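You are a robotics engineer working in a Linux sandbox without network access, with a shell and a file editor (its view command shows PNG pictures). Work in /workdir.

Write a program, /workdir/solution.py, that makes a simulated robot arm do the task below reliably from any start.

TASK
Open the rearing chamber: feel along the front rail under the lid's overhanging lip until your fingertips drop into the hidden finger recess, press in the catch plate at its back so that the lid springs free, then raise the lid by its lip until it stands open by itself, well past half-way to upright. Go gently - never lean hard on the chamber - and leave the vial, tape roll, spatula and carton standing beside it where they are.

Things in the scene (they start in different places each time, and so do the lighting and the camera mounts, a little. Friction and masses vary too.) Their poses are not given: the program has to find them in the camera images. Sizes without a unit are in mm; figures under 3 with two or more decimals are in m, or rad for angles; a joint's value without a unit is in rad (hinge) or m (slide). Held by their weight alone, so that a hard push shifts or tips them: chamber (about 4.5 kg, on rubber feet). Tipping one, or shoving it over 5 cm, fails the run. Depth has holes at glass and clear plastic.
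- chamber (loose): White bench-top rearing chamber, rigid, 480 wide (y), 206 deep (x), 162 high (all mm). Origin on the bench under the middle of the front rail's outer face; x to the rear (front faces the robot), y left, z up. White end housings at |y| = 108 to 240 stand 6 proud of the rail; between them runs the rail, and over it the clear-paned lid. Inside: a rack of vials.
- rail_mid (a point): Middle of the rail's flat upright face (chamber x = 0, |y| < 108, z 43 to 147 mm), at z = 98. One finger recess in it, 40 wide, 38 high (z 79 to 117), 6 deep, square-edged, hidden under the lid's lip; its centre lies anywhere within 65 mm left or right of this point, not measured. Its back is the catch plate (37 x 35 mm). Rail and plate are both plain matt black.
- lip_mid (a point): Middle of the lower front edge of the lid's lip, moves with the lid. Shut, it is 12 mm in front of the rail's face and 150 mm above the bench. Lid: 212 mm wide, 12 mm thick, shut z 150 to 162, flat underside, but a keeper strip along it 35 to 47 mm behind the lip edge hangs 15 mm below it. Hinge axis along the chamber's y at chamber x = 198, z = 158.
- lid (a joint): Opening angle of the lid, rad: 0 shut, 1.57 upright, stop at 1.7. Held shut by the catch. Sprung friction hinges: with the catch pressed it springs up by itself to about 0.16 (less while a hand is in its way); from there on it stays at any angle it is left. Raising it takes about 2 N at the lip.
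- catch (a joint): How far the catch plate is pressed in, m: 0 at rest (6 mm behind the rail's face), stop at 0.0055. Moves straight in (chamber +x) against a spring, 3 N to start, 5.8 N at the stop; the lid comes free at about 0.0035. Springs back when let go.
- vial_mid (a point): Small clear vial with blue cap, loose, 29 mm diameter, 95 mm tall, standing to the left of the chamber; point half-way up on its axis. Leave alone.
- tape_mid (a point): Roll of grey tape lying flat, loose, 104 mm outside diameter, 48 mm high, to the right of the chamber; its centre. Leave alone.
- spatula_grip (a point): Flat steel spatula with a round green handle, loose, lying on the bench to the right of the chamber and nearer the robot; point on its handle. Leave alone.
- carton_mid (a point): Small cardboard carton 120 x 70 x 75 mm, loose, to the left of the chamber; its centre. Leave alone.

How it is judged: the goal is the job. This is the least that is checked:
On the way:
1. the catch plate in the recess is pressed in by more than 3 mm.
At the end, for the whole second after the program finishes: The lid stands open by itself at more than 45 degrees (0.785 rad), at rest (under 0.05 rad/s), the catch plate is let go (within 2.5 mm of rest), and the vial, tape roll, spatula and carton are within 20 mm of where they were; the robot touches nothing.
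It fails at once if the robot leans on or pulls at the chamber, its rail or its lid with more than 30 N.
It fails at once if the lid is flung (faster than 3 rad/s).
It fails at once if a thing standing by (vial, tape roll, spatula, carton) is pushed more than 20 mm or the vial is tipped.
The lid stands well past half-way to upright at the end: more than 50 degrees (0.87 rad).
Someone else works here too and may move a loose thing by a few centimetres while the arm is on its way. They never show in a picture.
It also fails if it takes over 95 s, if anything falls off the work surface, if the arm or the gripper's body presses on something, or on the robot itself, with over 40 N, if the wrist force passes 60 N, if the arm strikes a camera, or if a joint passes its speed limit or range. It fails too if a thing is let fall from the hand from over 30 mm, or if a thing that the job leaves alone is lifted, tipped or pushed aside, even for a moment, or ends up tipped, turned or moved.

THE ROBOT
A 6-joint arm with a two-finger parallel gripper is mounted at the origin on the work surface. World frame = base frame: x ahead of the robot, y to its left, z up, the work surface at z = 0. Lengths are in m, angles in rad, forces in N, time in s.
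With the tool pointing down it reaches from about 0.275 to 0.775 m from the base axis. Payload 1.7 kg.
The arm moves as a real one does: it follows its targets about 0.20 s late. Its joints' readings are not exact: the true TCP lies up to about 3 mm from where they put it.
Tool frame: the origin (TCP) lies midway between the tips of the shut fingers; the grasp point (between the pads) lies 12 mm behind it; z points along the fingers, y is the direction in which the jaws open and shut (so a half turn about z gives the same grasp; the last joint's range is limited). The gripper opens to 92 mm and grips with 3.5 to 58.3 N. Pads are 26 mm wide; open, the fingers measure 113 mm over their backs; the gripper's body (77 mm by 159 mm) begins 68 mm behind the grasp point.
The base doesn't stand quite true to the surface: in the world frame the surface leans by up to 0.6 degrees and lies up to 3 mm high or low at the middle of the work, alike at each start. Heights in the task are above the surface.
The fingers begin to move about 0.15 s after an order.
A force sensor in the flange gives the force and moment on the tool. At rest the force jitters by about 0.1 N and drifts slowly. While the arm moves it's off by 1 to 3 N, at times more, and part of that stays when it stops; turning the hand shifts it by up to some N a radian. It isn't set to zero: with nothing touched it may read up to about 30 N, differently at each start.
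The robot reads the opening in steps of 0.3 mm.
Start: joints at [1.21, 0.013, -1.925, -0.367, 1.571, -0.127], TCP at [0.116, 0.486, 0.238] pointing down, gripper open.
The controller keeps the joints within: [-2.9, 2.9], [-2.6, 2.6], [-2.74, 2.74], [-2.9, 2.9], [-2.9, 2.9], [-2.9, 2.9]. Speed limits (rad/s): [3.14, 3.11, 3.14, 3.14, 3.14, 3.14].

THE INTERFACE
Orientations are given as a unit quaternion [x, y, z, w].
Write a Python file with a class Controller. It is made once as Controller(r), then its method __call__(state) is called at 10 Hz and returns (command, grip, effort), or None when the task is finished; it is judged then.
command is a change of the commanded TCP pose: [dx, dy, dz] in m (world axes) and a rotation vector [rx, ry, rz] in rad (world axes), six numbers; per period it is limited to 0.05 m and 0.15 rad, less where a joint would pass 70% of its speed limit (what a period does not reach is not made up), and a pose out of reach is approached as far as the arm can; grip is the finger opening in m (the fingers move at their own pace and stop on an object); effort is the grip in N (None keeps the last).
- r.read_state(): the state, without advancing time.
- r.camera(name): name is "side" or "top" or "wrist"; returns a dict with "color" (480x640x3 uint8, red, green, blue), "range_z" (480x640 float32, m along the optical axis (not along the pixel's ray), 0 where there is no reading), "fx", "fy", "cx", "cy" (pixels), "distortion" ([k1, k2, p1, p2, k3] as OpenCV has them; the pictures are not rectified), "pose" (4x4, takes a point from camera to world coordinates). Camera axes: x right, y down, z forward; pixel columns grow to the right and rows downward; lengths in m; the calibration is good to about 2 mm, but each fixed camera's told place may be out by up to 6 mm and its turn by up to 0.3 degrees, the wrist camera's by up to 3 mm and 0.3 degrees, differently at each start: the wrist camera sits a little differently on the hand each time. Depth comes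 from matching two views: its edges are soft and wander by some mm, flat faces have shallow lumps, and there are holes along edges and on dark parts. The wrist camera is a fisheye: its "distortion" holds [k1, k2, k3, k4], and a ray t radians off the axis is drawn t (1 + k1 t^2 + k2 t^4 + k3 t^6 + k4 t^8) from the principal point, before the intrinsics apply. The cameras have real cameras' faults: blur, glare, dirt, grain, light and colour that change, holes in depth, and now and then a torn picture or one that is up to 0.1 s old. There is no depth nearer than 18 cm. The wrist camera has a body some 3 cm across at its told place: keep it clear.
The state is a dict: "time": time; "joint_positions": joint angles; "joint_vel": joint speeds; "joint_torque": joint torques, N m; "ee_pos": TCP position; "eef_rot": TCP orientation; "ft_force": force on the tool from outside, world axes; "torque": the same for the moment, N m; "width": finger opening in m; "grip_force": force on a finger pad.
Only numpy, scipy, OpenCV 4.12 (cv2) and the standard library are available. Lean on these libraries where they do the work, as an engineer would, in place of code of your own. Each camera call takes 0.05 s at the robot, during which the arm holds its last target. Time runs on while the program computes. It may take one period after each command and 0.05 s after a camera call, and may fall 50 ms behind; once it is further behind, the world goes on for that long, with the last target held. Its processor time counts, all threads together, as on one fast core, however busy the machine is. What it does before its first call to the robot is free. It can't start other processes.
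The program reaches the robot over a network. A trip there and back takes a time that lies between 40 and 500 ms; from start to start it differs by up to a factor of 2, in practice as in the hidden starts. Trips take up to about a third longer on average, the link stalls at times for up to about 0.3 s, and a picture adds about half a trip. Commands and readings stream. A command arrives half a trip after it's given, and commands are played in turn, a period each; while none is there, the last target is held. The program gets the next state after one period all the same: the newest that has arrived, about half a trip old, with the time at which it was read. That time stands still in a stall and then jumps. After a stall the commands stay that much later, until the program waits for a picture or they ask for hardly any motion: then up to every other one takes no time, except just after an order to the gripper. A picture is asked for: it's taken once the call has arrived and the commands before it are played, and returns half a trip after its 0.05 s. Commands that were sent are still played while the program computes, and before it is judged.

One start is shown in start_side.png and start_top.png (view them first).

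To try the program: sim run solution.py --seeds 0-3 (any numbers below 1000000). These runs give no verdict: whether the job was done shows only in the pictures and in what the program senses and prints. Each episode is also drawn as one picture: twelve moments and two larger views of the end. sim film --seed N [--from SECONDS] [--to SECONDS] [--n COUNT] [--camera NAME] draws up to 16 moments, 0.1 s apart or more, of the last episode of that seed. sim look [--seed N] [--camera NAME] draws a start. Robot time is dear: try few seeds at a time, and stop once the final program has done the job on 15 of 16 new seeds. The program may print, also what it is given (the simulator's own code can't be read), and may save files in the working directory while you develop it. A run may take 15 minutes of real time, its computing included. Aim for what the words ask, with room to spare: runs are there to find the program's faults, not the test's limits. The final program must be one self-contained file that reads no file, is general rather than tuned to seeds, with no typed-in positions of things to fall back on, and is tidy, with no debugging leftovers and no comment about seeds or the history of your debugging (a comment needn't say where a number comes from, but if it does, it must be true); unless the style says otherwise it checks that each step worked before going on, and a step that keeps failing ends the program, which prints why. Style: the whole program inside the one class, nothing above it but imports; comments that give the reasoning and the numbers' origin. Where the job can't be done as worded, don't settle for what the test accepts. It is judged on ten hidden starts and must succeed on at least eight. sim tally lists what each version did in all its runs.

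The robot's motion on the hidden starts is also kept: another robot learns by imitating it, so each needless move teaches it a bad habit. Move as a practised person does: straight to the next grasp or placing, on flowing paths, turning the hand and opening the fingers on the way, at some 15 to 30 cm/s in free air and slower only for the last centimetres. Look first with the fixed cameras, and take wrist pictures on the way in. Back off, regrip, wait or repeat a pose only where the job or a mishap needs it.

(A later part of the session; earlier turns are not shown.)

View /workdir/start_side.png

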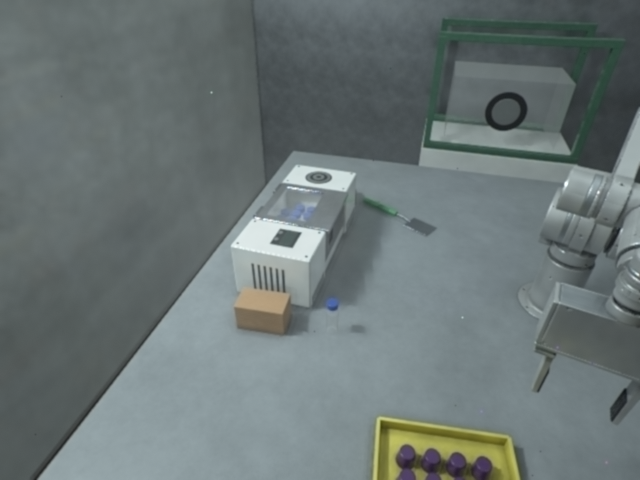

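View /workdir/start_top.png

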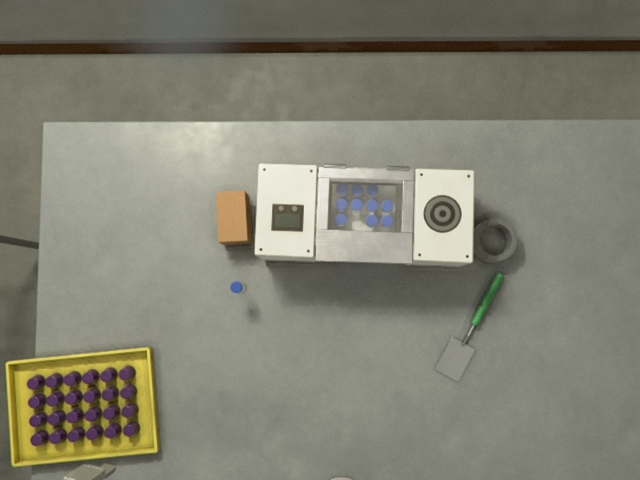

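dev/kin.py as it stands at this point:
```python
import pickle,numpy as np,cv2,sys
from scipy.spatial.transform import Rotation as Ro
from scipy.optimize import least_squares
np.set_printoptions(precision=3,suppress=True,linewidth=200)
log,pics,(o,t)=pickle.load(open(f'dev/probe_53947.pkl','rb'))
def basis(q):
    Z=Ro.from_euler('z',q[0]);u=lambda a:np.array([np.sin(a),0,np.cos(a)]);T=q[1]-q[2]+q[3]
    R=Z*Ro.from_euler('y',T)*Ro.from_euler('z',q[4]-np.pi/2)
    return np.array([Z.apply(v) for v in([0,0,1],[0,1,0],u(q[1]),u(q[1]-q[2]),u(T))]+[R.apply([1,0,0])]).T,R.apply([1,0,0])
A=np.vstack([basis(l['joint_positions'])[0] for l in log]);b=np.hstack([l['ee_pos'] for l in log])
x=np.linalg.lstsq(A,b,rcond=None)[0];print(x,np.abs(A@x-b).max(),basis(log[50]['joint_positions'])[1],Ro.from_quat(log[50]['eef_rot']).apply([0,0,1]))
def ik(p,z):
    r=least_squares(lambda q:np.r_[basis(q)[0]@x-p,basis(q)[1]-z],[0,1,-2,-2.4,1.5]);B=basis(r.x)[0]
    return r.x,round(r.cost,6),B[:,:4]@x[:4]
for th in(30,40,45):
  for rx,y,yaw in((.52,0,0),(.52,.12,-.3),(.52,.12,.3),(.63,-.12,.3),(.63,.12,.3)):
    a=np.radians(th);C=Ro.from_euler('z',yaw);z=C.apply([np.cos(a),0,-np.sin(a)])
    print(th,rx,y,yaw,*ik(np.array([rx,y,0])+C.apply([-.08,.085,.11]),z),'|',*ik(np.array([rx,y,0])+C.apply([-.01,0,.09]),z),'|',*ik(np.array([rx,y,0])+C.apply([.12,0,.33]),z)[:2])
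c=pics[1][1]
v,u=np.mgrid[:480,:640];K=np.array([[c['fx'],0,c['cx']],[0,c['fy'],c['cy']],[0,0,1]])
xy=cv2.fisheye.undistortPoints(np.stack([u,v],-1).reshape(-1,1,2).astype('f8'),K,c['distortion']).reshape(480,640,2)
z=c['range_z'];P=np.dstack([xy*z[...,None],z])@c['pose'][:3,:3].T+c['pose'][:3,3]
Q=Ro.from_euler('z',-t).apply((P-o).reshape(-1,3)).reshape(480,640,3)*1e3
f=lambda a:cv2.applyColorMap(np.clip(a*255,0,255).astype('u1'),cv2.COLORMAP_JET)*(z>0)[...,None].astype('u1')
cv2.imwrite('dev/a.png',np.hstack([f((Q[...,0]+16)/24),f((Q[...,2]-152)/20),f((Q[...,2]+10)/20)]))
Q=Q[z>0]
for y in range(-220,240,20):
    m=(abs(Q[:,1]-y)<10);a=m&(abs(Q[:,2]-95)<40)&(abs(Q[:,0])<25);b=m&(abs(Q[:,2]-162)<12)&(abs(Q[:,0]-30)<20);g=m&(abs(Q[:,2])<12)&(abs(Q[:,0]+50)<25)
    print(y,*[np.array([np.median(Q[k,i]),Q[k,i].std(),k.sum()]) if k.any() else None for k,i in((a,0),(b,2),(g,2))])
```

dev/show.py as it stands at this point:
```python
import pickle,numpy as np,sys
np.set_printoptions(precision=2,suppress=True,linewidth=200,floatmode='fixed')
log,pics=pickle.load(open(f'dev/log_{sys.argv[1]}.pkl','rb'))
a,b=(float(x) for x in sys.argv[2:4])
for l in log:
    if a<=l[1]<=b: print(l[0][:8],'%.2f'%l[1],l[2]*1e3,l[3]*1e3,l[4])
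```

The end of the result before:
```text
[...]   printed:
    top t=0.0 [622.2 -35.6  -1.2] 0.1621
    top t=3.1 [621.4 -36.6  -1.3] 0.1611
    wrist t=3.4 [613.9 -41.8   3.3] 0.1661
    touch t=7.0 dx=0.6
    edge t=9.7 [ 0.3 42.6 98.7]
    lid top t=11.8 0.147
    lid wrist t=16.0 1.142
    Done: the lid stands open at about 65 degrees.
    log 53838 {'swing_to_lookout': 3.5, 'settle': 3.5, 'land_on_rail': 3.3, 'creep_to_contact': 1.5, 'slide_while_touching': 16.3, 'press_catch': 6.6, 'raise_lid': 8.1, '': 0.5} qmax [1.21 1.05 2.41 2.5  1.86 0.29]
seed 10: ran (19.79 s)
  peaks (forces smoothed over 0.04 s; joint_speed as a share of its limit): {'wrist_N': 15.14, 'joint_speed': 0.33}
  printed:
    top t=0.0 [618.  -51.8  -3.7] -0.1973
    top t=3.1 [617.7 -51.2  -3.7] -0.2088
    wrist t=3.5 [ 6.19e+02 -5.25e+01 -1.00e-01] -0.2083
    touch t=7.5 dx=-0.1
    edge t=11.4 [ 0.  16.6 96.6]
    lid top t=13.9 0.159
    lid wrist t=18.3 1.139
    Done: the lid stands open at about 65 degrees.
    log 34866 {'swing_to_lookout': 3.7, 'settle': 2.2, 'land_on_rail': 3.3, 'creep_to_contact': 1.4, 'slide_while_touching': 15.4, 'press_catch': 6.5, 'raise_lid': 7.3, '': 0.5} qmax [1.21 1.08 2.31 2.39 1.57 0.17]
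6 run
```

```bash
cd /workdir; python3 dev/show.py 48891 7 9; echo; python3 dev/show.py 15358 12.5 19.3; echo;  python3 dev/show.py 53838 6.8 10; echo; python3 dev/show.py 34866 7.3 11.6
```

```text
creep_to 7.08 [ 1.28 85.00 99.00] [-0.12 85.22 99.49] [-0.23 -0.47 -0.21]
creep_to 7.17 [ 1.66 85.00 99.00] [ 0.26 85.21 99.52] [-0.41 -0.47 -0.23]
creep_to 7.28 [ 1.97 85.00 99.00] [ 0.57 85.23 99.49] [-1.11 -0.08 -0.08]
slide_wh 7.32 [ 0.00 85.00 99.00] [ 0.00 85.23 99.49] [-2.51 -0.01  0.25]
slide_wh 7.47 [ 0.00 84.60 99.00] [ 0.30 85.24 99.43] [-8.54 -0.10  1.93]
slide_wh 7.57 [-0.00 83.80 99.00] [ 0.41 85.24 99.41] [-11.38  -0.26   2.56]
slide_wh 7.67 [ 0.00 82.60 99.00] [ 0.42 85.24 99.41] [-11.40  -0.23   2.87]
slide_wh 7.77 [ 0.00 81.00 99.00] [ 0.42 85.25 99.40] [-11.32  -0.29   2.83]
slide_wh 7.87 [ 0.00 79.00 99.00] [ 0.43 85.24 99.42] [-11.36  -0.50   2.84]
slide_wh 7.97 [ 0.17 76.60 99.00] [ 0.42 85.28 99.41] [-11.47  -1.17   2.49]
slide_wh 8.07 [ 0.22 74.10 99.00] [ 0.47 85.23 99.44] [-12.33  -0.29   2.45]
slide_wh 8.17 [ 0.22 71.60 99.00] [ 0.47 85.06 99.43] [-12.76   3.88   1.83]
slide_wh 8.28 [ 0.23 70.80 99.00] [ 0.48 84.80 99.47] [-13.18   9.86   1.84]
back_off 8.38 [-2.60 70.80 99.00] [ 0.47 84.32 99.46] [-12.60  14.37   1.25]
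back_off 8.47 [-10.23  70.80  99.00] [ 0.46 82.50 99.39] [-12.15  13.70   1.04]
back_off 8.57 [-22.67  70.80  99.00] [ 0.43 80.61 99.27] [-10.79  13.96   0.44]
back_off 8.65 [-37.39  70.80  99.00] [ 0.17 78.71 99.12] [-4.67  6.77  0.72]
back_off 8.78 [-52.10  70.80  99.00] [-2.83 74.23 99.97] [ 0.71  0.59 -0.29]
back_off 8.88 [-64.54  70.80  99.00] [-10.64  72.55 101.46] [ 0.31 -0.66 -0.37]
back_off 8.97 [-72.17  70.80  99.00] [-21.84  71.80 102.70] [ 2.59 -0.79 -0.02]

creep_to 12.54 [ 1.79 85.00 99.00] [ 0.39 85.19 99.51] [-0.29  0.37  0.38]
creep_to 12.64 [ 2.20 85.00 99.00] [ 0.80 85.21 99.48] [-1.98  0.17  0.62]
slide_wh 12.74 [ 0.00 85.00 99.00] [ 0.00 85.20 99.44] [-5.90  0.15  1.82]
slide_wh 12.84 [ 0.00 84.60 99.00] [ 0.21 85.21 99.42] [-10.19   0.41   2.71]
slide_wh 12.94 [ 0.00 83.80 99.00] [ 0.28 85.21 99.40] [-11.98   0.16   3.25]
slide_wh 13.03 [ 0.00 82.60 99.00] [ 0.28 85.22 99.38] [-11.84   0.37   3.30]
slide_wh 13.14 [ 0.00 81.00 99.00] [ 0.29 85.21 99.41] [-11.98   0.22   3.50]
slide_wh 13.23 [ 0.00 79.00 99.00] [ 0.28 85.24 99.40] [-12.10   0.23   3.36]
slide_wh 13.34 [ 0.03 76.60 99.00] [ 0.28 85.27 99.41] [-11.95  -0.97   3.18]
slide_wh 13.44 [ 0.10 74.10 99.00] [ 0.35 85.12 99.46] [-13.88   1.80   2.29]
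slide_wh 13.54 [ 0.12 71.60 99.00] [ 0.37 84.94 99.45] [-13.96   6.57   2.10]
slide_wh 13.64 [ 0.10 70.66 99.00] [ 0.35 84.66 99.45] [-13.56  11.44   1.39]
slide_wh 13.73 [ 0.13 69.42 99.00] [ 0.38 83.42 99.42] [-11.21  12.28   0.70]
slide_wh 13.84 [ 0.18 67.14 99.00] [ 0.43 81.14 99.25] [-10.52  11.39  -0.33]
slide_wh 13.93 [ 0.21 65.59 99.00] [ 0.46 79.59 99.19] [-11.88  13.05   0.27]
slide_wh 14.04 [ 0.19 64.03 99.00] [ 0.44 78.03 99.08] [-11.42  12.15   0.85]
slide_wh 14.13 [ 0.20 62.53 99.00] [ 0.45 76.53 98.98] [-11.88  13.05   0.49]
slide_wh 14.24 [ 0.20 60.71 99.00] [ 0.45 74.71 98.87] [-11.89  12.95   1.06]
slide_wh 14.33 [ 0.19 59.24 99.00] [ 0.44 73.24 98.75] [-12.30  12.67   0.69]
slide_wh 14.44 [ 0.18 57.55 99.00] [ 0.43 71.55 98.64] [-12.30  12.83  -0.16]
slide_wh 14.53 [ 0.17 55.99 99.00] [ 0.42 69.99 98.53] [-12.05  13.06   0.28]
slide_wh 14.63 [ 0.16 54.34 99.00] [ 0.41 68.34 98.44] [-11.50  12.25   0.35]
slide_wh 14.73 [ 0.15 52.71 99.00] [ 0.40 66.71 98.33] [-11.87  12.82   0.59]
slide_wh 14.84 [ 0.14 50.88 99.00] [ 0.39 64.88 98.22] [-11.19  12.53   0.86]
slide_wh 14.93 [ 0.12 49.46 99.00] [ 0.37 63.46 98.12] [-11.40  12.01   0.50]
slide_wh 15.04 [ 0.09 47.33 99.00] [ 0.34 61.33 98.00] [-10.42  11.22   0.48]
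slide_wh 15.14 [ 0.05 45.40 99.00] [ 0.30 59.40 97.86] [-9.83 10.00  0.68]
slide_wh 15.24 [ 0.00 43.46 99.00] [ 0.24 57.46 97.73] [-8.49  9.84 -0.01]
slide_wh 15.33 [-0.03 41.41 99.00] [ 0.19 55.41 97.58] [-7.57  8.16 -0.15]
slide_wh 15.43 [-0.03 38.97 99.00] [ 0.11 52.97 97.41] [-6.13  6.50  0.88]
slide_wh 15.53 [-0.02 36.47 99.00] [ 0.02 50.46 97.23] [-4.31  5.37 -0.10]
slide_wh 15.62 [ 0.02 34.08 99.00] [-0.09 48.08 97.03] [-3.02  3.45 -0.41]
creep_to 15.74 [ 0.52 36.08 99.00] [-0.28 44.17 96.77] [-0.18  1.91 -0.83]
creep_to 15.84 [ 1.02 38.08 99.00] [-0.30 40.45 97.21] [-0.47  0.58 -0.73]
creep_to 15.93 [ 1.24 38.08 99.00] [-0.16 37.81 98.00] [-1.99  2.65 -0.60]
slide_wh 16.04 [-0.05 38.08 99.00] [-0.05 36.85 98.30] [-4.09  3.95 -1.72]
slide_wh 16.12 [-0.05 37.68 99.00] [-0.02 36.84 98.29] [-4.80  4.08 -1.14]
slide_wh 16.23 [-0.05 36.88 99.00] [ 0.10 36.80 98.26] [-7.13  5.38 -0.84]
slide_wh 16.34 [-0.05 35.68 99.00] [ 0.09 36.77 98.26] [-6.97  5.70 -0.91]
slide_wh 16.44 [-0.05 34.08 99.00] [ 0.09 36.78 98.26] [-6.98  5.81 -0.91]
slide_wh 16.54 [-0.05 32.08 99.00] [ 0.10 36.78 98.27] [-7.21  5.79 -0.62]
slide_wh 16.63 [-0.07 29.68 99.00] [ 0.09 36.79 98.26] [-6.95  5.40 -1.07]
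slide_wh 16.74 [-0.09 27.18 99.00] [ 0.11 36.74 98.32] [-6.93  6.67 -1.60]
slide_wh 16.84 [-0.10 24.68 99.00] [ 0.08 35.94 98.43] [-6.26  7.18 -1.58]
slide_wh 16.93 [-0.10 22.18 99.00] [ 0.05 34.01 98.70] [-5.21  6.28 -0.69]
slide_wh 17.03 [-0.07 19.68 99.00] [-0.03 31.41 98.84] [-3.84  4.71 -0.29]
slide_wh 17.14 [-0.02 17.18 99.00] [-0.19 28.10 98.89] [-1.85  2.91 -0.47]
slide_wh 17.24 [ 0.03 14.68 99.00] [-0.19 25.08 99.03] [-1.76  2.50 -1.08]
slide_wh 17.34 [ 0.07 12.18 99.00] [-0.14 22.57 99.15] [-2.96  3.04 -1.56]
slide_wh 17.44 [ 0.09  9.68 99.00] [-0.10 20.15 99.19] [-3.78  4.33 -0.20]
slide_wh 17.52 [ 0.12  7.18 99.00] [-0.09 18.42 99.18] [-3.71  4.71 -0.42]
slide_wh 17.63 [ 0.13  4.68 99.00] [-0.06 15.68 99.14] [-4.79  5.32 -0.30]
slide_wh 17.74 [ 0.14  2.18 99.00] [-0.06 13.10 99.08] [-4.74  6.54 -0.29]
slide_wh 17.83 [ 0.14 -0.32 99.00] [-0.06 10.87 99.04] [-5.07  6.31 -0.06]
slide_wh 17.93 [ 0.15 -2.82 99.00] [-0.07  8.47 99.00] [-5.08  6.66 -0.23]
slide_wh 18.03 [ 0.15 -5.32 99.00] [-0.06  6.02 98.97] [-5.50  6.41 -0.19]
slide_wh 18.13 [ 0.15 -7.82 99.00] [-0.07  3.57 98.93] [-5.60  6.47 -0.10]
slide_wh 18.24 [  0.16 -10.32  99.00] [-0.07  0.80 98.90] [-4.91  5.91  0.29]
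slide_wh 18.34 [  0.17 -12.82  99.00] [-0.02 -1.75 98.95] [-4.32  5.83 -0.11]
slide_wh 18.43 [  0.19 -15.32  99.00] [ 0.02 -4.22 98.99] [-4.23  4.80 -0.40]
slide_wh 18.54 [  0.20 -17.82  99.00] [ 0.04 -6.92 99.03] [-4.91  5.50  0.18]
slide_wh 18.63 [  0.21 -20.32  99.00] [ 0.04 -9.20 99.03] [-4.41  5.62 -0.36]
slide_wh 18.74 [  0.23 -22.82  99.00] [  0.06 -12.02  99.05] [-4.06  4.40 -0.17]
slide_wh 18.84 [  0.28 -25.32  99.00] [  0.16 -15.02  99.18] [-1.91  3.14 -0.26]
creep_to 18.94 [  0.78 -25.02  99.00] [  0.43 -18.43  99.67] [ 0.31 -0.01 -0.20]
creep_to 19.03 [  1.28 -25.02  99.00] [  0.54 -20.83  99.85] [-0.02  0.30 -0.05]
creep_to 19.14 [  1.78 -25.02  99.00] [  0.46 -23.28  99.67] [ 0.27 -0.19 -0.40]
creep_to 19.23 [  2.01 -25.02  99.00] [  0.61 -24.46  99.61] [ 0.63 -0.04 -0.39]

creep_to 6.87 [ 1.82 85.00 99.00] [ 0.42 85.20 99.48] [-0.92  0.00  0.24]
slide_wh 6.97 [-0.00 85.00 99.00] [-0.00 85.21 99.43] [-4.55  0.02  1.24]
slide_wh 7.06 [-0.00 84.60 99.00] [ 0.17 85.21 99.40] [-8.33 -0.09  2.27]
slide_wh 7.16 [-0.00 83.80 99.00] [ 0.31 85.21 99.41] [-11.52   0.24   3.17]
slide_wh 7.27 [-0.00 82.60 99.00] [ 0.29 85.18 99.37] [-11.66   0.13   3.01]
slide_wh 7.36 [-0.00 81.00 99.00] [ 0.31 85.19 99.40] [-11.74   0.25   3.14]
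slide_wh 7.47 [-0.00 79.00 99.00] [ 0.30 85.19 99.37] [-11.53   0.12   3.16]
slide_wh 7.57 [ 0.06 76.60 99.00] [ 0.31 85.25 99.38] [-11.63  -1.11   3.06]
slide_wh 7.67 [ 0.07 74.10 99.00] [ 0.32 85.16 99.41] [-11.88   0.87   2.65]
slide_wh 7.77 [ 0.08 71.60 99.00] [ 0.33 84.95 99.37] [-12.08   5.77   3.61]
slide_wh 7.86 [ 0.09 70.72 99.00] [ 0.34 84.72 99.30] [-12.39   9.82   3.98]
slide_wh 7.97 [ 0.03 69.61 99.00] [ 0.25 83.61 98.95] [-9.58  9.97  3.70]
slide_wh 8.05 [ 0.03 67.11 99.00] [ 0.04 80.63 98.18] [-5.06  6.22  1.00]
slide_wh 8.17 [ 0.04 64.61 99.00] [ 0.02 77.87 97.87] [-5.42  6.12  0.85]
slide_wh 8.26 [ 0.05 62.41 99.00] [-0.02 76.41 97.72] [-4.31  5.20  0.88]
slide_wh 8.37 [ 0.07 60.39 99.00] [-0.04 74.39 97.57] [-4.50  5.16  0.34]
slide_wh 8.47 [ 0.09 58.07 99.00] [-0.06 72.07 97.39] [-4.03  4.92  0.43]
slide_wh 8.56 [ 0.11 55.87 99.00] [-0.08 69.87 97.22] [-3.94  4.59  0.52]
slide_wh 8.67 [ 0.14 53.45 99.00] [-0.10 67.45 97.02] [-3.52  4.67  0.33]
slide_wh 8.77 [ 0.16 51.21 99.00] [-0.11 65.21 96.83] [-3.65  4.72  0.67]
slide_wh 8.86 [ 0.20 49.14 99.00] [-0.11 63.14 96.65] [-2.74  3.87  0.20]
slide_wh 8.97 [ 0.23 46.65 99.00] [-0.13 60.65 96.43] [-3.34  4.23 -0.07]
slide_wh 9.06 [ 0.26 44.47 99.00] [-0.14 58.47 96.22] [-3.26  3.56 -0.26]
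slide_wh 9.17 [ 0.32 41.97 99.00] [-0.17 55.02 96.11] [-1.64  3.01  0.15]
slide_wh 9.26 [ 0.36 39.47 99.00] [-0.07 51.49 96.79] [-2.50  2.43 -0.79]
slide_wh 9.37 [ 0.39 36.97 99.00] [ 0.03 48.01 97.81] [-2.97  4.06 -1.30]
slide_wh 9.46 [ 0.42 34.47 99.00] [ 0.12 45.53 98.35] [-3.91  4.13 -0.95]
slide_wh 9.57 [ 0.46 31.97 99.00] [ 0.26 42.61 98.67] [-2.59  2.76 -0.07]
creep_to 9.66 [ 0.96 32.61 99.00] [ 0.48 39.35 99.12] [ 0.22 -0.11  0.20]
creep_to 9.77 [ 1.46 32.61 99.00] [ 0.73 36.20 99.70] [0.12 0.26 0.45]
creep_to 9.85 [ 1.96 32.61 99.00] [ 0.67 34.22 99.66] [ 0.59 -0.46  0.56]
creep_to 9.97 [ 2.23 32.61 99.00] [ 0.83 32.87 99.57] [ 0.25  0.52 -0.19]

creep_to 7.37 [ 1.06 85.00 99.00] [-0.34 85.27 99.51] [-1.36 -0.07  0.25]
slide_wh 7.47 [ 0.00 85.00 99.00] [ 0.00 85.29 99.46] [-4.82 -0.42  1.32]
slide_wh 7.55 [ 0.00 84.60 99.00] [ 0.14 85.29 99.42] [-7.96 -1.17  2.29]
slide_wh 7.67 [-0.00 83.80 99.00] [ 0.30 85.31 99.42] [-11.64  -1.60   3.24]
slide_wh 7.77 [ 0.00 82.60 99.00] [ 0.32 85.35 99.41] [-12.16  -1.66   3.22]
slide_wh 7.86 [ 0.00 81.00 99.00] [ 0.31 85.32 99.40] [-12.06  -1.84   3.55]
slide_wh 7.97 [ 0.00 79.00 99.00] [ 0.35 85.30 99.39] [-13.29  -1.33   3.91]
slide_wh 8.07 [ 0.16 76.60 99.00] [ 0.41 85.23 99.36] [-14.65   0.25   4.84]
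slide_wh 8.17 [ 0.08 74.10 99.00] [ 0.33 85.11 99.36] [-12.53   3.77   4.78]
slide_wh 8.26 [ 0.01 71.60 99.00] [ 0.26 84.90 99.38] [-10.53   7.16   4.17]
slide_wh 8.38 [-0.03 70.01 99.00] [ 0.17 84.01 99.20] [-8.34  9.82  2.49]
slide_wh 8.47 [-0.06 67.84 99.00] [ 0.13 81.84 98.82] [-7.61  8.91  1.58]
slide_wh 8.55 [-0.08 65.85 99.00] [ 0.11 79.85 98.62] [-7.24  8.31  0.60]
slide_wh 8.67 [-0.10 63.35 99.00] [ 0.07 76.81 98.38] [-6.91  7.60  1.03]
slide_wh 8.78 [-0.12 60.85 99.00] [ 0.05 74.43 98.25] [-6.60  7.55 -0.15]
slide_wh 8.86 [-0.13 58.61 99.00] [ 0.04 72.61 98.18] [-6.50  7.41 -0.10]
slide_wh 8.96 [-0.14 56.43 99.00] [ 0.03 70.43 98.09] [-6.48  7.16  0.18]
slide_wh 9.07 [-0.15 53.93 99.00] [ 0.01 67.82 98.01] [-5.68  6.57  0.38]
slide_wh 9.18 [-0.15 51.43 99.00] [-0.01 65.13 97.90] [-5.82  6.83 -0.07]
slide_wh 9.27 [-0.16 48.96 99.00] [-0.01 62.96 97.83] [-5.84  6.29 -0.17]
slide_wh 9.38 [-0.16 46.46 99.00] [-0.01 60.41 97.77] [-5.57  6.62 -0.45]
slide_wh 9.47 [-0.16 44.18 99.00] [-0.03 58.18 97.68] [-5.68  6.30 -0.36]
slide_wh 9.57 [-0.16 41.68 99.00] [-0.04 55.68 97.60] [-5.73  6.30 -0.05]
slide_wh 9.68 [-0.16 39.18 99.00] [-0.05 52.96 97.50] [-5.55  6.74 -0.11]
slide_wh 9.78 [-0.16 36.68 99.00] [-0.06 50.47 97.43] [-5.47  6.07  0.39]
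slide_wh 9.88 [-0.17 34.18 99.00] [-0.06 48.05 97.37] [-5.81  6.46  0.44]
slide_wh 9.96 [-0.17 31.98 99.00] [-0.07 45.98 97.32] [-5.72  6.28  0.41]
slide_wh 10.07 [-0.17 29.48 99.00] [-0.08 43.07 97.24] [-5.67  6.00 -0.08]
slide_wh 10.16 [-0.17 26.98 99.00] [-0.09 40.98 97.18] [-5.48  6.30  0.17]
slide_wh 10.26 [-0.17 24.48 99.00] [-0.10 38.48 97.10] [-5.31  5.79  0.39]
slide_wh 10.38 [-0.16 21.98 99.00] [-0.12 35.67 97.01] [-4.65  6.33 -0.05]
slide_wh 10.46 [-0.14 19.64 99.00] [-0.13 33.64 96.96] [-4.47  5.71 -0.61]
slide_wh 10.57 [-0.14 17.14 99.00] [-0.13 30.75 96.90] [-4.92  5.97 -0.22]
slide_wh 10.67 [-0.13 14.64 99.00] [-0.12 28.36 96.85] [-5.13  5.32 -0.21]
slide_wh 10.77 [-0.12 12.14 99.00] [-0.07 25.69 96.78] [-4.58  4.68  0.69]
slide_wh 10.88 [-0.11  9.64 99.00] [-0.01 22.80 96.76] [-4.67  4.45 -0.17]
slide_wh 10.96 [-0.08  7.14 99.00] [ 0.00 20.77 96.73] [-3.87  5.33 -0.48]
slide_wh 11.07 [-0.07  4.64 99.00] [-0.00 17.89 96.66] [-4.65  4.89 -0.15]
slide_wh 11.12 [-0.04  2.57 99.00] [ 0.01 16.57 96.62] [-3.47  4.64  0.37]
slide_wh 11.12 [-0.04  2.57 99.00] [ 0.01 16.57 96.62] [-3.47  4.64  0.37]
creep_to 11.37 [ 0.46  4.57 99.00] [ 0.15  8.45 96.98] [-0.04 -0.11  0.17]
creep_to 11.47 [ 0.96  6.57 99.00] [-0.00  5.85 97.41] [ 0.57  0.16 -0.28]
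creep_to 11.56 [ 1.42  6.57 99.00] [ 0.02  4.65 98.27] [ 0.12  0.15 -0.20]
```

```bash
cd /workdir; cat > dev/je.py <<'E'
import pickle,numpy as np,sys
from scipy.spatial.transform import Rotation as Ro
from scipy.optimize import least_squares
np.set_printoptions(precision=2,suppress=True,linewidth=200,floatmode='fixed')
exec(open('dev/kin.py').read().split("A=np.vstack")[0].split("'rb'))")[1])
x=np.array([0.26,0.063,0.316,0.314,0.199,0.224])
log,pics=pickle.load(open(f'dev/log_{sys.argv[1]}.pkl','rb'))
a,b=(float(v) for v in sys.argv[2:4])
s,c=np.sin(.75),np.cos(.75)
def ik(l,tip):
    o,C=l[6];p=o+C.apply(tip-.011*np.array([s,0,c]));z=C.apply([c,0,-s])
    return least_squares(lambda q:np.r_[basis(q)[0]@x-p,basis(q)[1]-z],l[5][:5],xtol=1e-12,gtol=1e-14).x
q0=None
for i,l in enumerate(log):
    if a<=l[1]<=b:
        qc=ik(l,l[2])
        if q0 is None:q0=ik(l,l[3])
        print(l[0][:5],'%.2f'%l[1],(qc-q0)*1e3,(l[5][:5]-q0)*1e3,l[3]*1e3,l[4])
E
python3 dev/je.py 15358 12.3 18;echo; python3 dev/je.py 53838 6.7 9.7
```

```text
creep 12.34 [ 0.02  1.93  5.48  3.55 -0.01] [-0.54  1.68  1.05 -1.80  0.33] [-0.47 85.19 99.51] [ 0.19 -0.08 -0.10]
creep 12.44 [ 0.16  1.97  6.88  4.89 -0.11] [-0.39  1.72  2.44 -0.38  0.21] [-0.05 85.19 99.48] [0.09 0.02 0.48]
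creep 12.54 [ 0.30  2.02  8.33  6.29 -0.22] [-0.27  1.74  3.88  0.96  0.16] [ 0.39 85.19 99.51] [-0.29  0.37  0.38]
creep 12.64 [ 0.43  2.07  9.66  7.56 -0.31] [-0.08  1.82  5.23  2.28  0.01] [ 0.80 85.21 99.48] [-1.98  0.17  0.62]
slide 12.74 [ 0.04  1.94  5.76  3.82 -0.03] [ 0.03  1.87  5.97  3.04 -0.20] [ 0.00 85.20 99.44] [-5.90  0.15  1.82]
slide 12.84 [-0.90  1.90  5.70  3.86  0.65] [ 0.17  1.87  6.64  3.81 -0.39] [ 0.21 85.21 99.42] [-10.19   0.41   2.71]
slide 12.94 [-2.78  1.84  5.59  3.94  2.03] [ 0.24  1.91  6.91  4.06 -0.53] [ 0.28 85.21 99.40] [-11.98   0.16   3.25]
slide 13.03 [-5.61  1.73  5.42  4.08  4.08] [ 0.27  1.91  6.90  4.11 -0.53] [ 0.28 85.22 99.38] [-11.84   0.37   3.30]
slide 13.14 [-9.37  1.60  5.20  4.28  6.83] [ 0.26  1.89  6.92  4.09 -0.56] [ 0.29 85.21 99.41] [-11.98   0.22   3.50]
slide 13.23 [-14.08   1.42   4.96   4.56  10.25] [ 0.29  1.89  6.90  4.10 -0.54] [ 0.28 85.24 99.40] [-12.10   0.23   3.36]
slide 13.34 [-19.71   1.20   4.80   5.06  14.35] [ 0.15  1.88  6.88  4.08 -0.02] [ 0.28 85.27 99.41] [-11.95  -0.97   3.18]
slide 13.44 [-25.55   0.97   4.77   5.73  18.60] [-1.65  1.90  6.88  4.10  4.08] [ 0.35 85.12 99.46] [-13.88   1.80   2.29]
slide 13.54 [-31.41   0.73   4.62   6.32  22.85] [-4.07  1.95  6.69  4.12  9.59] [ 0.37 84.94 99.45] [-13.96   6.57   2.10]
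slide 13.64 [-33.62   0.64   4.49   6.47  24.46] [-7.00  1.96  6.32  4.10 16.01] [ 0.35 84.66 99.45] [-13.56  11.44   1.39]
slide 13.73 [-36.51   0.52   4.51   6.86  26.56] [-10.61   1.92   6.19   4.40  19.98] [ 0.38 83.42 99.42] [-11.21  12.28   0.70]
slide 13.84 [-41.83   0.29   4.54   7.60  30.42] [-16.04   1.95   6.17   5.15  24.10] [ 0.43 81.14 99.25] [-10.52  11.39  -0.33]
slide 13.93 [-45.43   0.13   4.58   8.13  33.04] [-19.87   1.94   6.14   5.55  27.28] [ 0.46 79.59 99.19] [-11.88  13.05   0.27]
slide 14.04 [-49.08  -0.04   4.47   8.53  35.69] [-23.54   1.96   6.00   5.91  29.96] [ 0.44 78.03 99.08] [-11.42  12.15   0.85]
slide 14.13 [-52.59  -0.20   4.44   8.99  38.23] [-27.21   1.96   5.92   6.37  32.89] [ 0.45 76.53 98.98] [-11.88  13.05   0.49]
slide 14.24 [-56.83  -0.40   4.43   9.60  41.31] [-31.50   1.93   5.85   6.93  36.06] [ 0.45 74.71 98.87] [-11.89  12.95   1.06]
slide 14.33 [-60.24  -0.56   4.38  10.05  43.78] [-34.95   1.96   5.79   7.39  38.60] [ 0.44 73.24 98.75] [-12.30  12.67   0.69]
slide 14.44 [-64.20  -0.76   4.36  10.63  46.65] [-38.94   1.97   5.73   7.91  41.51] [ 0.43 71.55 98.64] [-12.30  12.83  -0.16]
slide 14.53 [-67.81  -0.94   4.33  11.16  49.27] [-42.52   1.97   5.69   8.40  44.00] [ 0.42 69.99 98.53] [-12.05  13.06   0.28]
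slide 14.63 [-71.66  -1.14   4.34  11.76  52.05] [-46.32   1.95   5.66   8.93  46.63] [ 0.41 68.34 98.44] [-11.50  12.25   0.35]
slide 14.73 [-75.46  -1.33   4.34  12.37  54.81] [-50.13   1.95   5.64   9.46  49.37] [ 0.40 66.71 98.33] [-11.87  12.82   0.59]
slide 14.84 [-79.69  -1.56   4.37  13.09  57.86] [-54.26   1.96   5.66  10.06  52.12] [ 0.39 64.88 98.22] [-11.19  12.53   0.86]
slide 14.93 [-82.99  -1.73   4.38  13.64  60.26] [-57.50   1.97   5.65  10.54  54.32] [ 0.37 63.46 98.12] [-11.40  12.01   0.50]
slide 15.04 [-87.94  -2.00   4.40  14.49  63.83] [-62.18   1.94   5.66  11.25  57.14] [ 0.34 61.33 98.00] [-10.42  11.22   0.48]
slide 15.14 [-92.41  -2.26   4.39  15.26  67.06] [-66.36   1.95   5.66  11.91  59.55] [ 0.30 59.40 97.86] [-9.83 10.00  0.68]
slide 15.24 [-96.91  -2.51   4.41  16.06  70.31] [-70.52   1.94   5.66  12.56  61.86] [ 0.24 57.46 97.73] [-8.49  9.84 -0.01]
slide 15.33 [-101.66   -2.79    4.51   17.01   73.74] [-74.81   1.94   5.70  13.25  63.98] [ 0.19 55.41 97.58] [-7.57  8.16 -0.15]
slide 15.43 [-107.26   -3.12    4.74   18.26   77.79] [-79.82   1.92   5.71  14.09  66.30] [ 0.11 52.97 97.41] [-6.13  6.50  0.88]
slide 15.53 [-112.99   -3.46    5.09   19.68   81.92] [-84.94   1.92   5.77  14.96  68.59] [ 0.02 50.46 97.23] [-4.31  5.37 -0.10]
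slide 15.62 [-118.44   -3.78    5.53   21.15   85.84] [-89.81   1.93   5.76  15.82  70.81] [-0.09 48.08 97.03] [-3.02  3.45 -0.41]
creep 15.74 [-113.57   -3.43    6.91   21.55   82.33] [-97.62   1.91   5.81  17.06  73.91] [-0.28 44.17 96.77] [-0.18  1.91 -0.83]
creep 15.84 [-108.70   -3.08    8.32   21.99   78.82] [-105.29    0.71    5.80   18.24   77.72] [-0.30 40.45 97.21] [-0.47  0.58 -0.73]
creep 15.93 [-108.57   -3.04    9.07   22.68   78.73] [-111.22   -1.11    5.77   19.52   81.88] [-0.16 37.81 98.00] [-1.99  2.65 -0.60]
slide 16.04 [-109.31   -3.24    4.79   18.70   79.26] [-113.35   -2.22    5.74   20.80   83.40] [-0.05 36.85 98.30] [-4.09  3.95 -1.72]
slide 16.12 [-110.23   -3.29    4.84   18.92   79.93] [-113.36   -2.40    5.75   21.20   83.41] [-0.02 36.84 98.29] [-4.80  4.08 -1.14]
slide 16.23 [-112.07   -3.40    4.94   19.36   81.25] [-113.31   -2.35    6.18   21.62   83.24] [ 0.10 36.80 98.26] [-7.13  5.38 -0.84]
slide 16.34 [-114.82   -3.57    5.09   20.03   83.23] [-113.32   -2.34    6.16   21.58   83.12] [ 0.09 36.77 98.26] [-6.97  5.70 -0.91]
slide 16.44 [-118.48   -3.79    5.31   20.95   85.87] [-113.31   -2.35    6.17   21.60   83.13] [ 0.09 36.78 98.26] [-6.98  5.81 -0.91]
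slide 16.54 [-123.05   -4.08    5.61   22.13   89.16] [-113.30   -2.37    6.17   21.58   83.14] [ 0.10 36.78 98.27] [-7.21  5.79 -0.62]
slide 16.63 [-128.54   -4.42    5.92   23.54   93.11] [-113.31   -2.36    6.16   21.59   83.19] [ 0.09 36.79 98.26] [-6.95  5.40 -1.07]
slide 16.74 [-134.24   -4.79    6.29   25.06   97.21] [-114.30   -2.36    6.15   21.63   85.59] [ 0.11 36.74 98.32] [-6.93  6.67 -1.60]
slide 16.84 [-139.93   -5.17    6.73   26.68  101.30] [-116.97   -2.35    6.15   21.57   89.08] [ 0.08 35.94 98.43] [-6.26  7.18 -1.58]
slide 16.93 [-145.59   -5.54    7.26   28.39  105.36] [-121.14   -2.83    6.19   21.92   91.61] [ 0.05 34.01 98.70] [-5.21  6.28 -0.69]
slide 17.03 [-151.22   -5.92    7.88   30.23  109.40] [-126.68   -3.48    6.22   23.06   94.74] [-0.03 31.41 98.84] [-3.84  4.71 -0.29]
slide 17.14 [-156.82   -6.30    8.63   32.20  113.42] [-133.39   -4.13    6.25   24.50   97.77] [-0.19 28.10 98.89] [-1.85  2.91 -0.47]
slide 17.24 [-162.41   -6.68    9.43   34.23  117.42] [-139.88   -4.82    6.71   26.28  101.72] [-0.19 25.08 99.03] [-1.76  2.50 -1.08]
slide 17.34 [-167.99   -7.07   10.20   36.27  121.41] [-145.71   -5.38    7.24   28.00  106.20] [-0.14 22.57 99.15] [-2.96  3.04 -1.56]
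slide 17.44 [-173.56   -7.47   10.98   38.33  125.39] [-151.30   -5.82    7.86   29.85  110.50] [-0.10 20.15 99.19] [-3.78  4.33 -0.20]
slide 17.52 [-179.11   -7.87   11.79   40.45  129.36] [-155.37   -6.13    8.27   31.25  113.77] [-0.09 18.42 99.18] [-3.71  4.71 -0.42]
slide 17.63 [-184.66   -8.28   12.59   42.58  133.32] [-161.70   -6.56    9.00   33.57  118.67] [-0.06 15.68 99.14] [-4.79  5.32 -0.30]
slide 17.74 [-190.20   -8.69   13.43   44.77  137.27] [-167.61   -6.94    9.69   35.75  123.14] [-0.06 13.10 99.08] [-4.74  6.54 -0.29]
slide 17.83 [-195.72   -9.11   14.30   47.00  141.20] [-172.69   -7.28   10.31   37.65  126.93] [-0.06 10.87 99.04] [-5.07  6.31 -0.06]
slide 17.93 [-201.22   -9.53   15.20   49.28  145.12] [-178.13   -7.65   10.99   39.74  130.97] [-0.07  8.47 99.00] [-5.08  6.66 -0.23]

creep 6.75 [ 0.44  2.02  5.59  3.51 -0.32] [-0.62  1.62  0.98 -1.76  0.53] [-0.06 85.21 99.49] [ 0.13  0.00 -0.44]
creep 6.87 [ 0.75  2.12  7.20  4.97 -0.54] [-0.31  1.73  2.60 -0.28  0.30] [ 0.42 85.20 99.48] [-0.92  0.00  0.24]
slide 6.97 [-0.01  1.86  3.26  1.40  0.01] [-0.09  1.84  3.38  0.46  0.03] [-0.00 85.21 99.43] [-4.55  0.02  1.24]
slide 7.06 [-0.91  1.81  3.35  1.67  0.65] [ 0.06  1.88  3.95  1.05 -0.17] [ 0.17 85.21 99.40] [-8.33 -0.09  2.27]
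slide 7.16 [-2.71  1.69  3.52  2.22  1.95] [ 0.21  1.90  4.43  1.48 -0.39] [ 0.31 85.21 99.41] [-11.52   0.24   3.17]
slide 7.27 [-5.41  1.51  3.79  3.06  3.88] [ 0.17  1.94  4.41  1.49 -0.44] [ 0.29 85.18 99.37] [-11.66   0.13   3.01]
slide 7.36 [-8.99  1.28  4.15  4.19  6.45] [ 0.21  1.91  4.45  1.49 -0.43] [ 0.31 85.19 99.40] [-11.74   0.25   3.14]
slide 7.47 [-13.47   0.98   4.64   5.65   9.66] [ 0.18  1.94  4.41  1.50 -0.41] [ 0.30 85.19 99.37] [-11.53   0.12   3.16]
slide 7.57 [-18.79   0.63   5.43   7.61  13.48] [ 0.18  1.94  4.42  1.50 -0.14] [ 0.31 85.25 99.38] [-11.63  -1.11   3.06]
slide 7.67 [-24.36   0.26   6.14   9.56  17.46] [-1.03  1.94  4.41  1.70  2.74] [ 0.32 85.16 99.41] [-11.88   0.87   2.65]
slide 7.77 [-29.90  -0.12   6.90  11.57  21.42] [-3.38  1.94  4.41  2.44  8.06] [ 0.33 84.95 99.37] [-12.08   5.77   3.61]
slide 7.86 [-31.86  -0.26   7.17  12.30  22.82] [-5.85  1.95  4.40  3.26 13.67] [ 0.34 84.72 99.30] [-12.39   9.82   3.98]
slide 7.97 [-34.34  -0.45   7.31  13.02  24.59] [-9.62  1.94  4.40  5.05 18.78] [ 0.25 83.61 98.95] [-9.58  9.97  3.70]
slide 8.05 [-39.86  -0.84   8.11  15.12  28.54] [-14.70   1.93   4.82   8.16  19.02] [ 0.04 80.63 98.18] [-5.06  6.22  1.00]
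slide 8.17 [-45.37  -1.23   8.92  17.25  32.47] [-20.38   1.94   5.69  10.47  22.10] [ 0.02 77.87 97.87] [-5.42  6.12  0.85]
slide 8.26 [-50.21  -1.58   9.73  19.23  35.92] [-23.48   1.96   6.07  11.55  23.96] [-0.02 76.41 97.72] [-4.31  5.20  0.88]
slide 8.37 [-54.63  -1.90  10.48  21.07  39.06] [-27.87   1.95   6.71  13.11  26.87] [-0.04 74.39 97.57] [-4.50  5.16  0.34]
slide 8.47 [-59.69  -2.26  11.40  23.24  42.66] [-32.88   1.94   7.49  14.98  30.14] [-0.06 72.07 97.39] [-4.03  4.92  0.43]
slide 8.56 [-64.47  -2.62  12.30  25.35  46.06] [-37.61   1.94   8.27  16.75  33.21] [-0.08 69.87 97.22] [-3.94  4.59  0.52]
slide 8.67 [-69.71  -3.00  13.35  27.73  49.79] [-42.89   1.93   9.18  18.84  36.81] [-0.10 67.45 97.02] [-3.52  4.67  0.33]
slide 8.77 [-74.54  -3.36  14.34  29.97  53.21] [-47.75   1.95  10.08  20.86  40.13] [-0.11 65.21 96.83] [-3.65  4.72  0.67]
slide 8.86 [-78.98  -3.69  15.34  32.13  56.36] [-52.26   1.95  10.93  22.75  43.26] [-0.11 63.14 96.65] [-2.74  3.87  0.20]
slide 8.97 [-84.34  -4.09  16.52  34.73  60.15] [-57.70   1.93  11.98  25.14  47.05] [-0.13 60.65 96.43] [-3.34  4.23 -0.07]
slide 9.06 [-88.98  -4.45  17.60  37.05  63.44] [-62.31   1.95  12.93  27.25  50.02] [-0.14 58.47 96.22] [-3.26  3.56 -0.26]
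slide 9.17 [-94.29  -4.84  18.93  39.82  67.20] [-69.03   1.83  14.39  29.84  53.17] [-0.17 55.02 96.11] [-1.64  3.01  0.15]
slide 9.26 [-99.59  -5.25  20.27  42.61  70.94] [-75.94   0.38  15.67  32.26  56.70] [-0.07 51.49 96.79] [-2.50  2.43 -0.79]
slide 9.37 [-104.88   -5.65   21.62   45.43   74.67] [-83.01  -1.87  16.57  34.85  61.00] [ 0.03 48.01 97.81] [-2.97  4.06 -1.30]
slide 9.46 [-110.15   -6.06   22.96   48.26   78.39] [-88.25  -3.15  17.48  37.04  64.67] [ 0.12 45.53 98.35] [-3.91  4.13 -0.95]
slide 9.57 [-115.40   -6.47   24.40   51.19   82.08] [-94.11  -3.85  19.12  39.64  68.20] [ 0.26 42.61 98.67] [-2.59  2.76 -0.07]
creep 9.66 [-113.62   -6.18   25.76   51.89   80.83] [-99.78  -4.54  21.29  42.07  70.03] [ 0.48 39.35 99.12] [ 0.22 -0.11  0.20]
```

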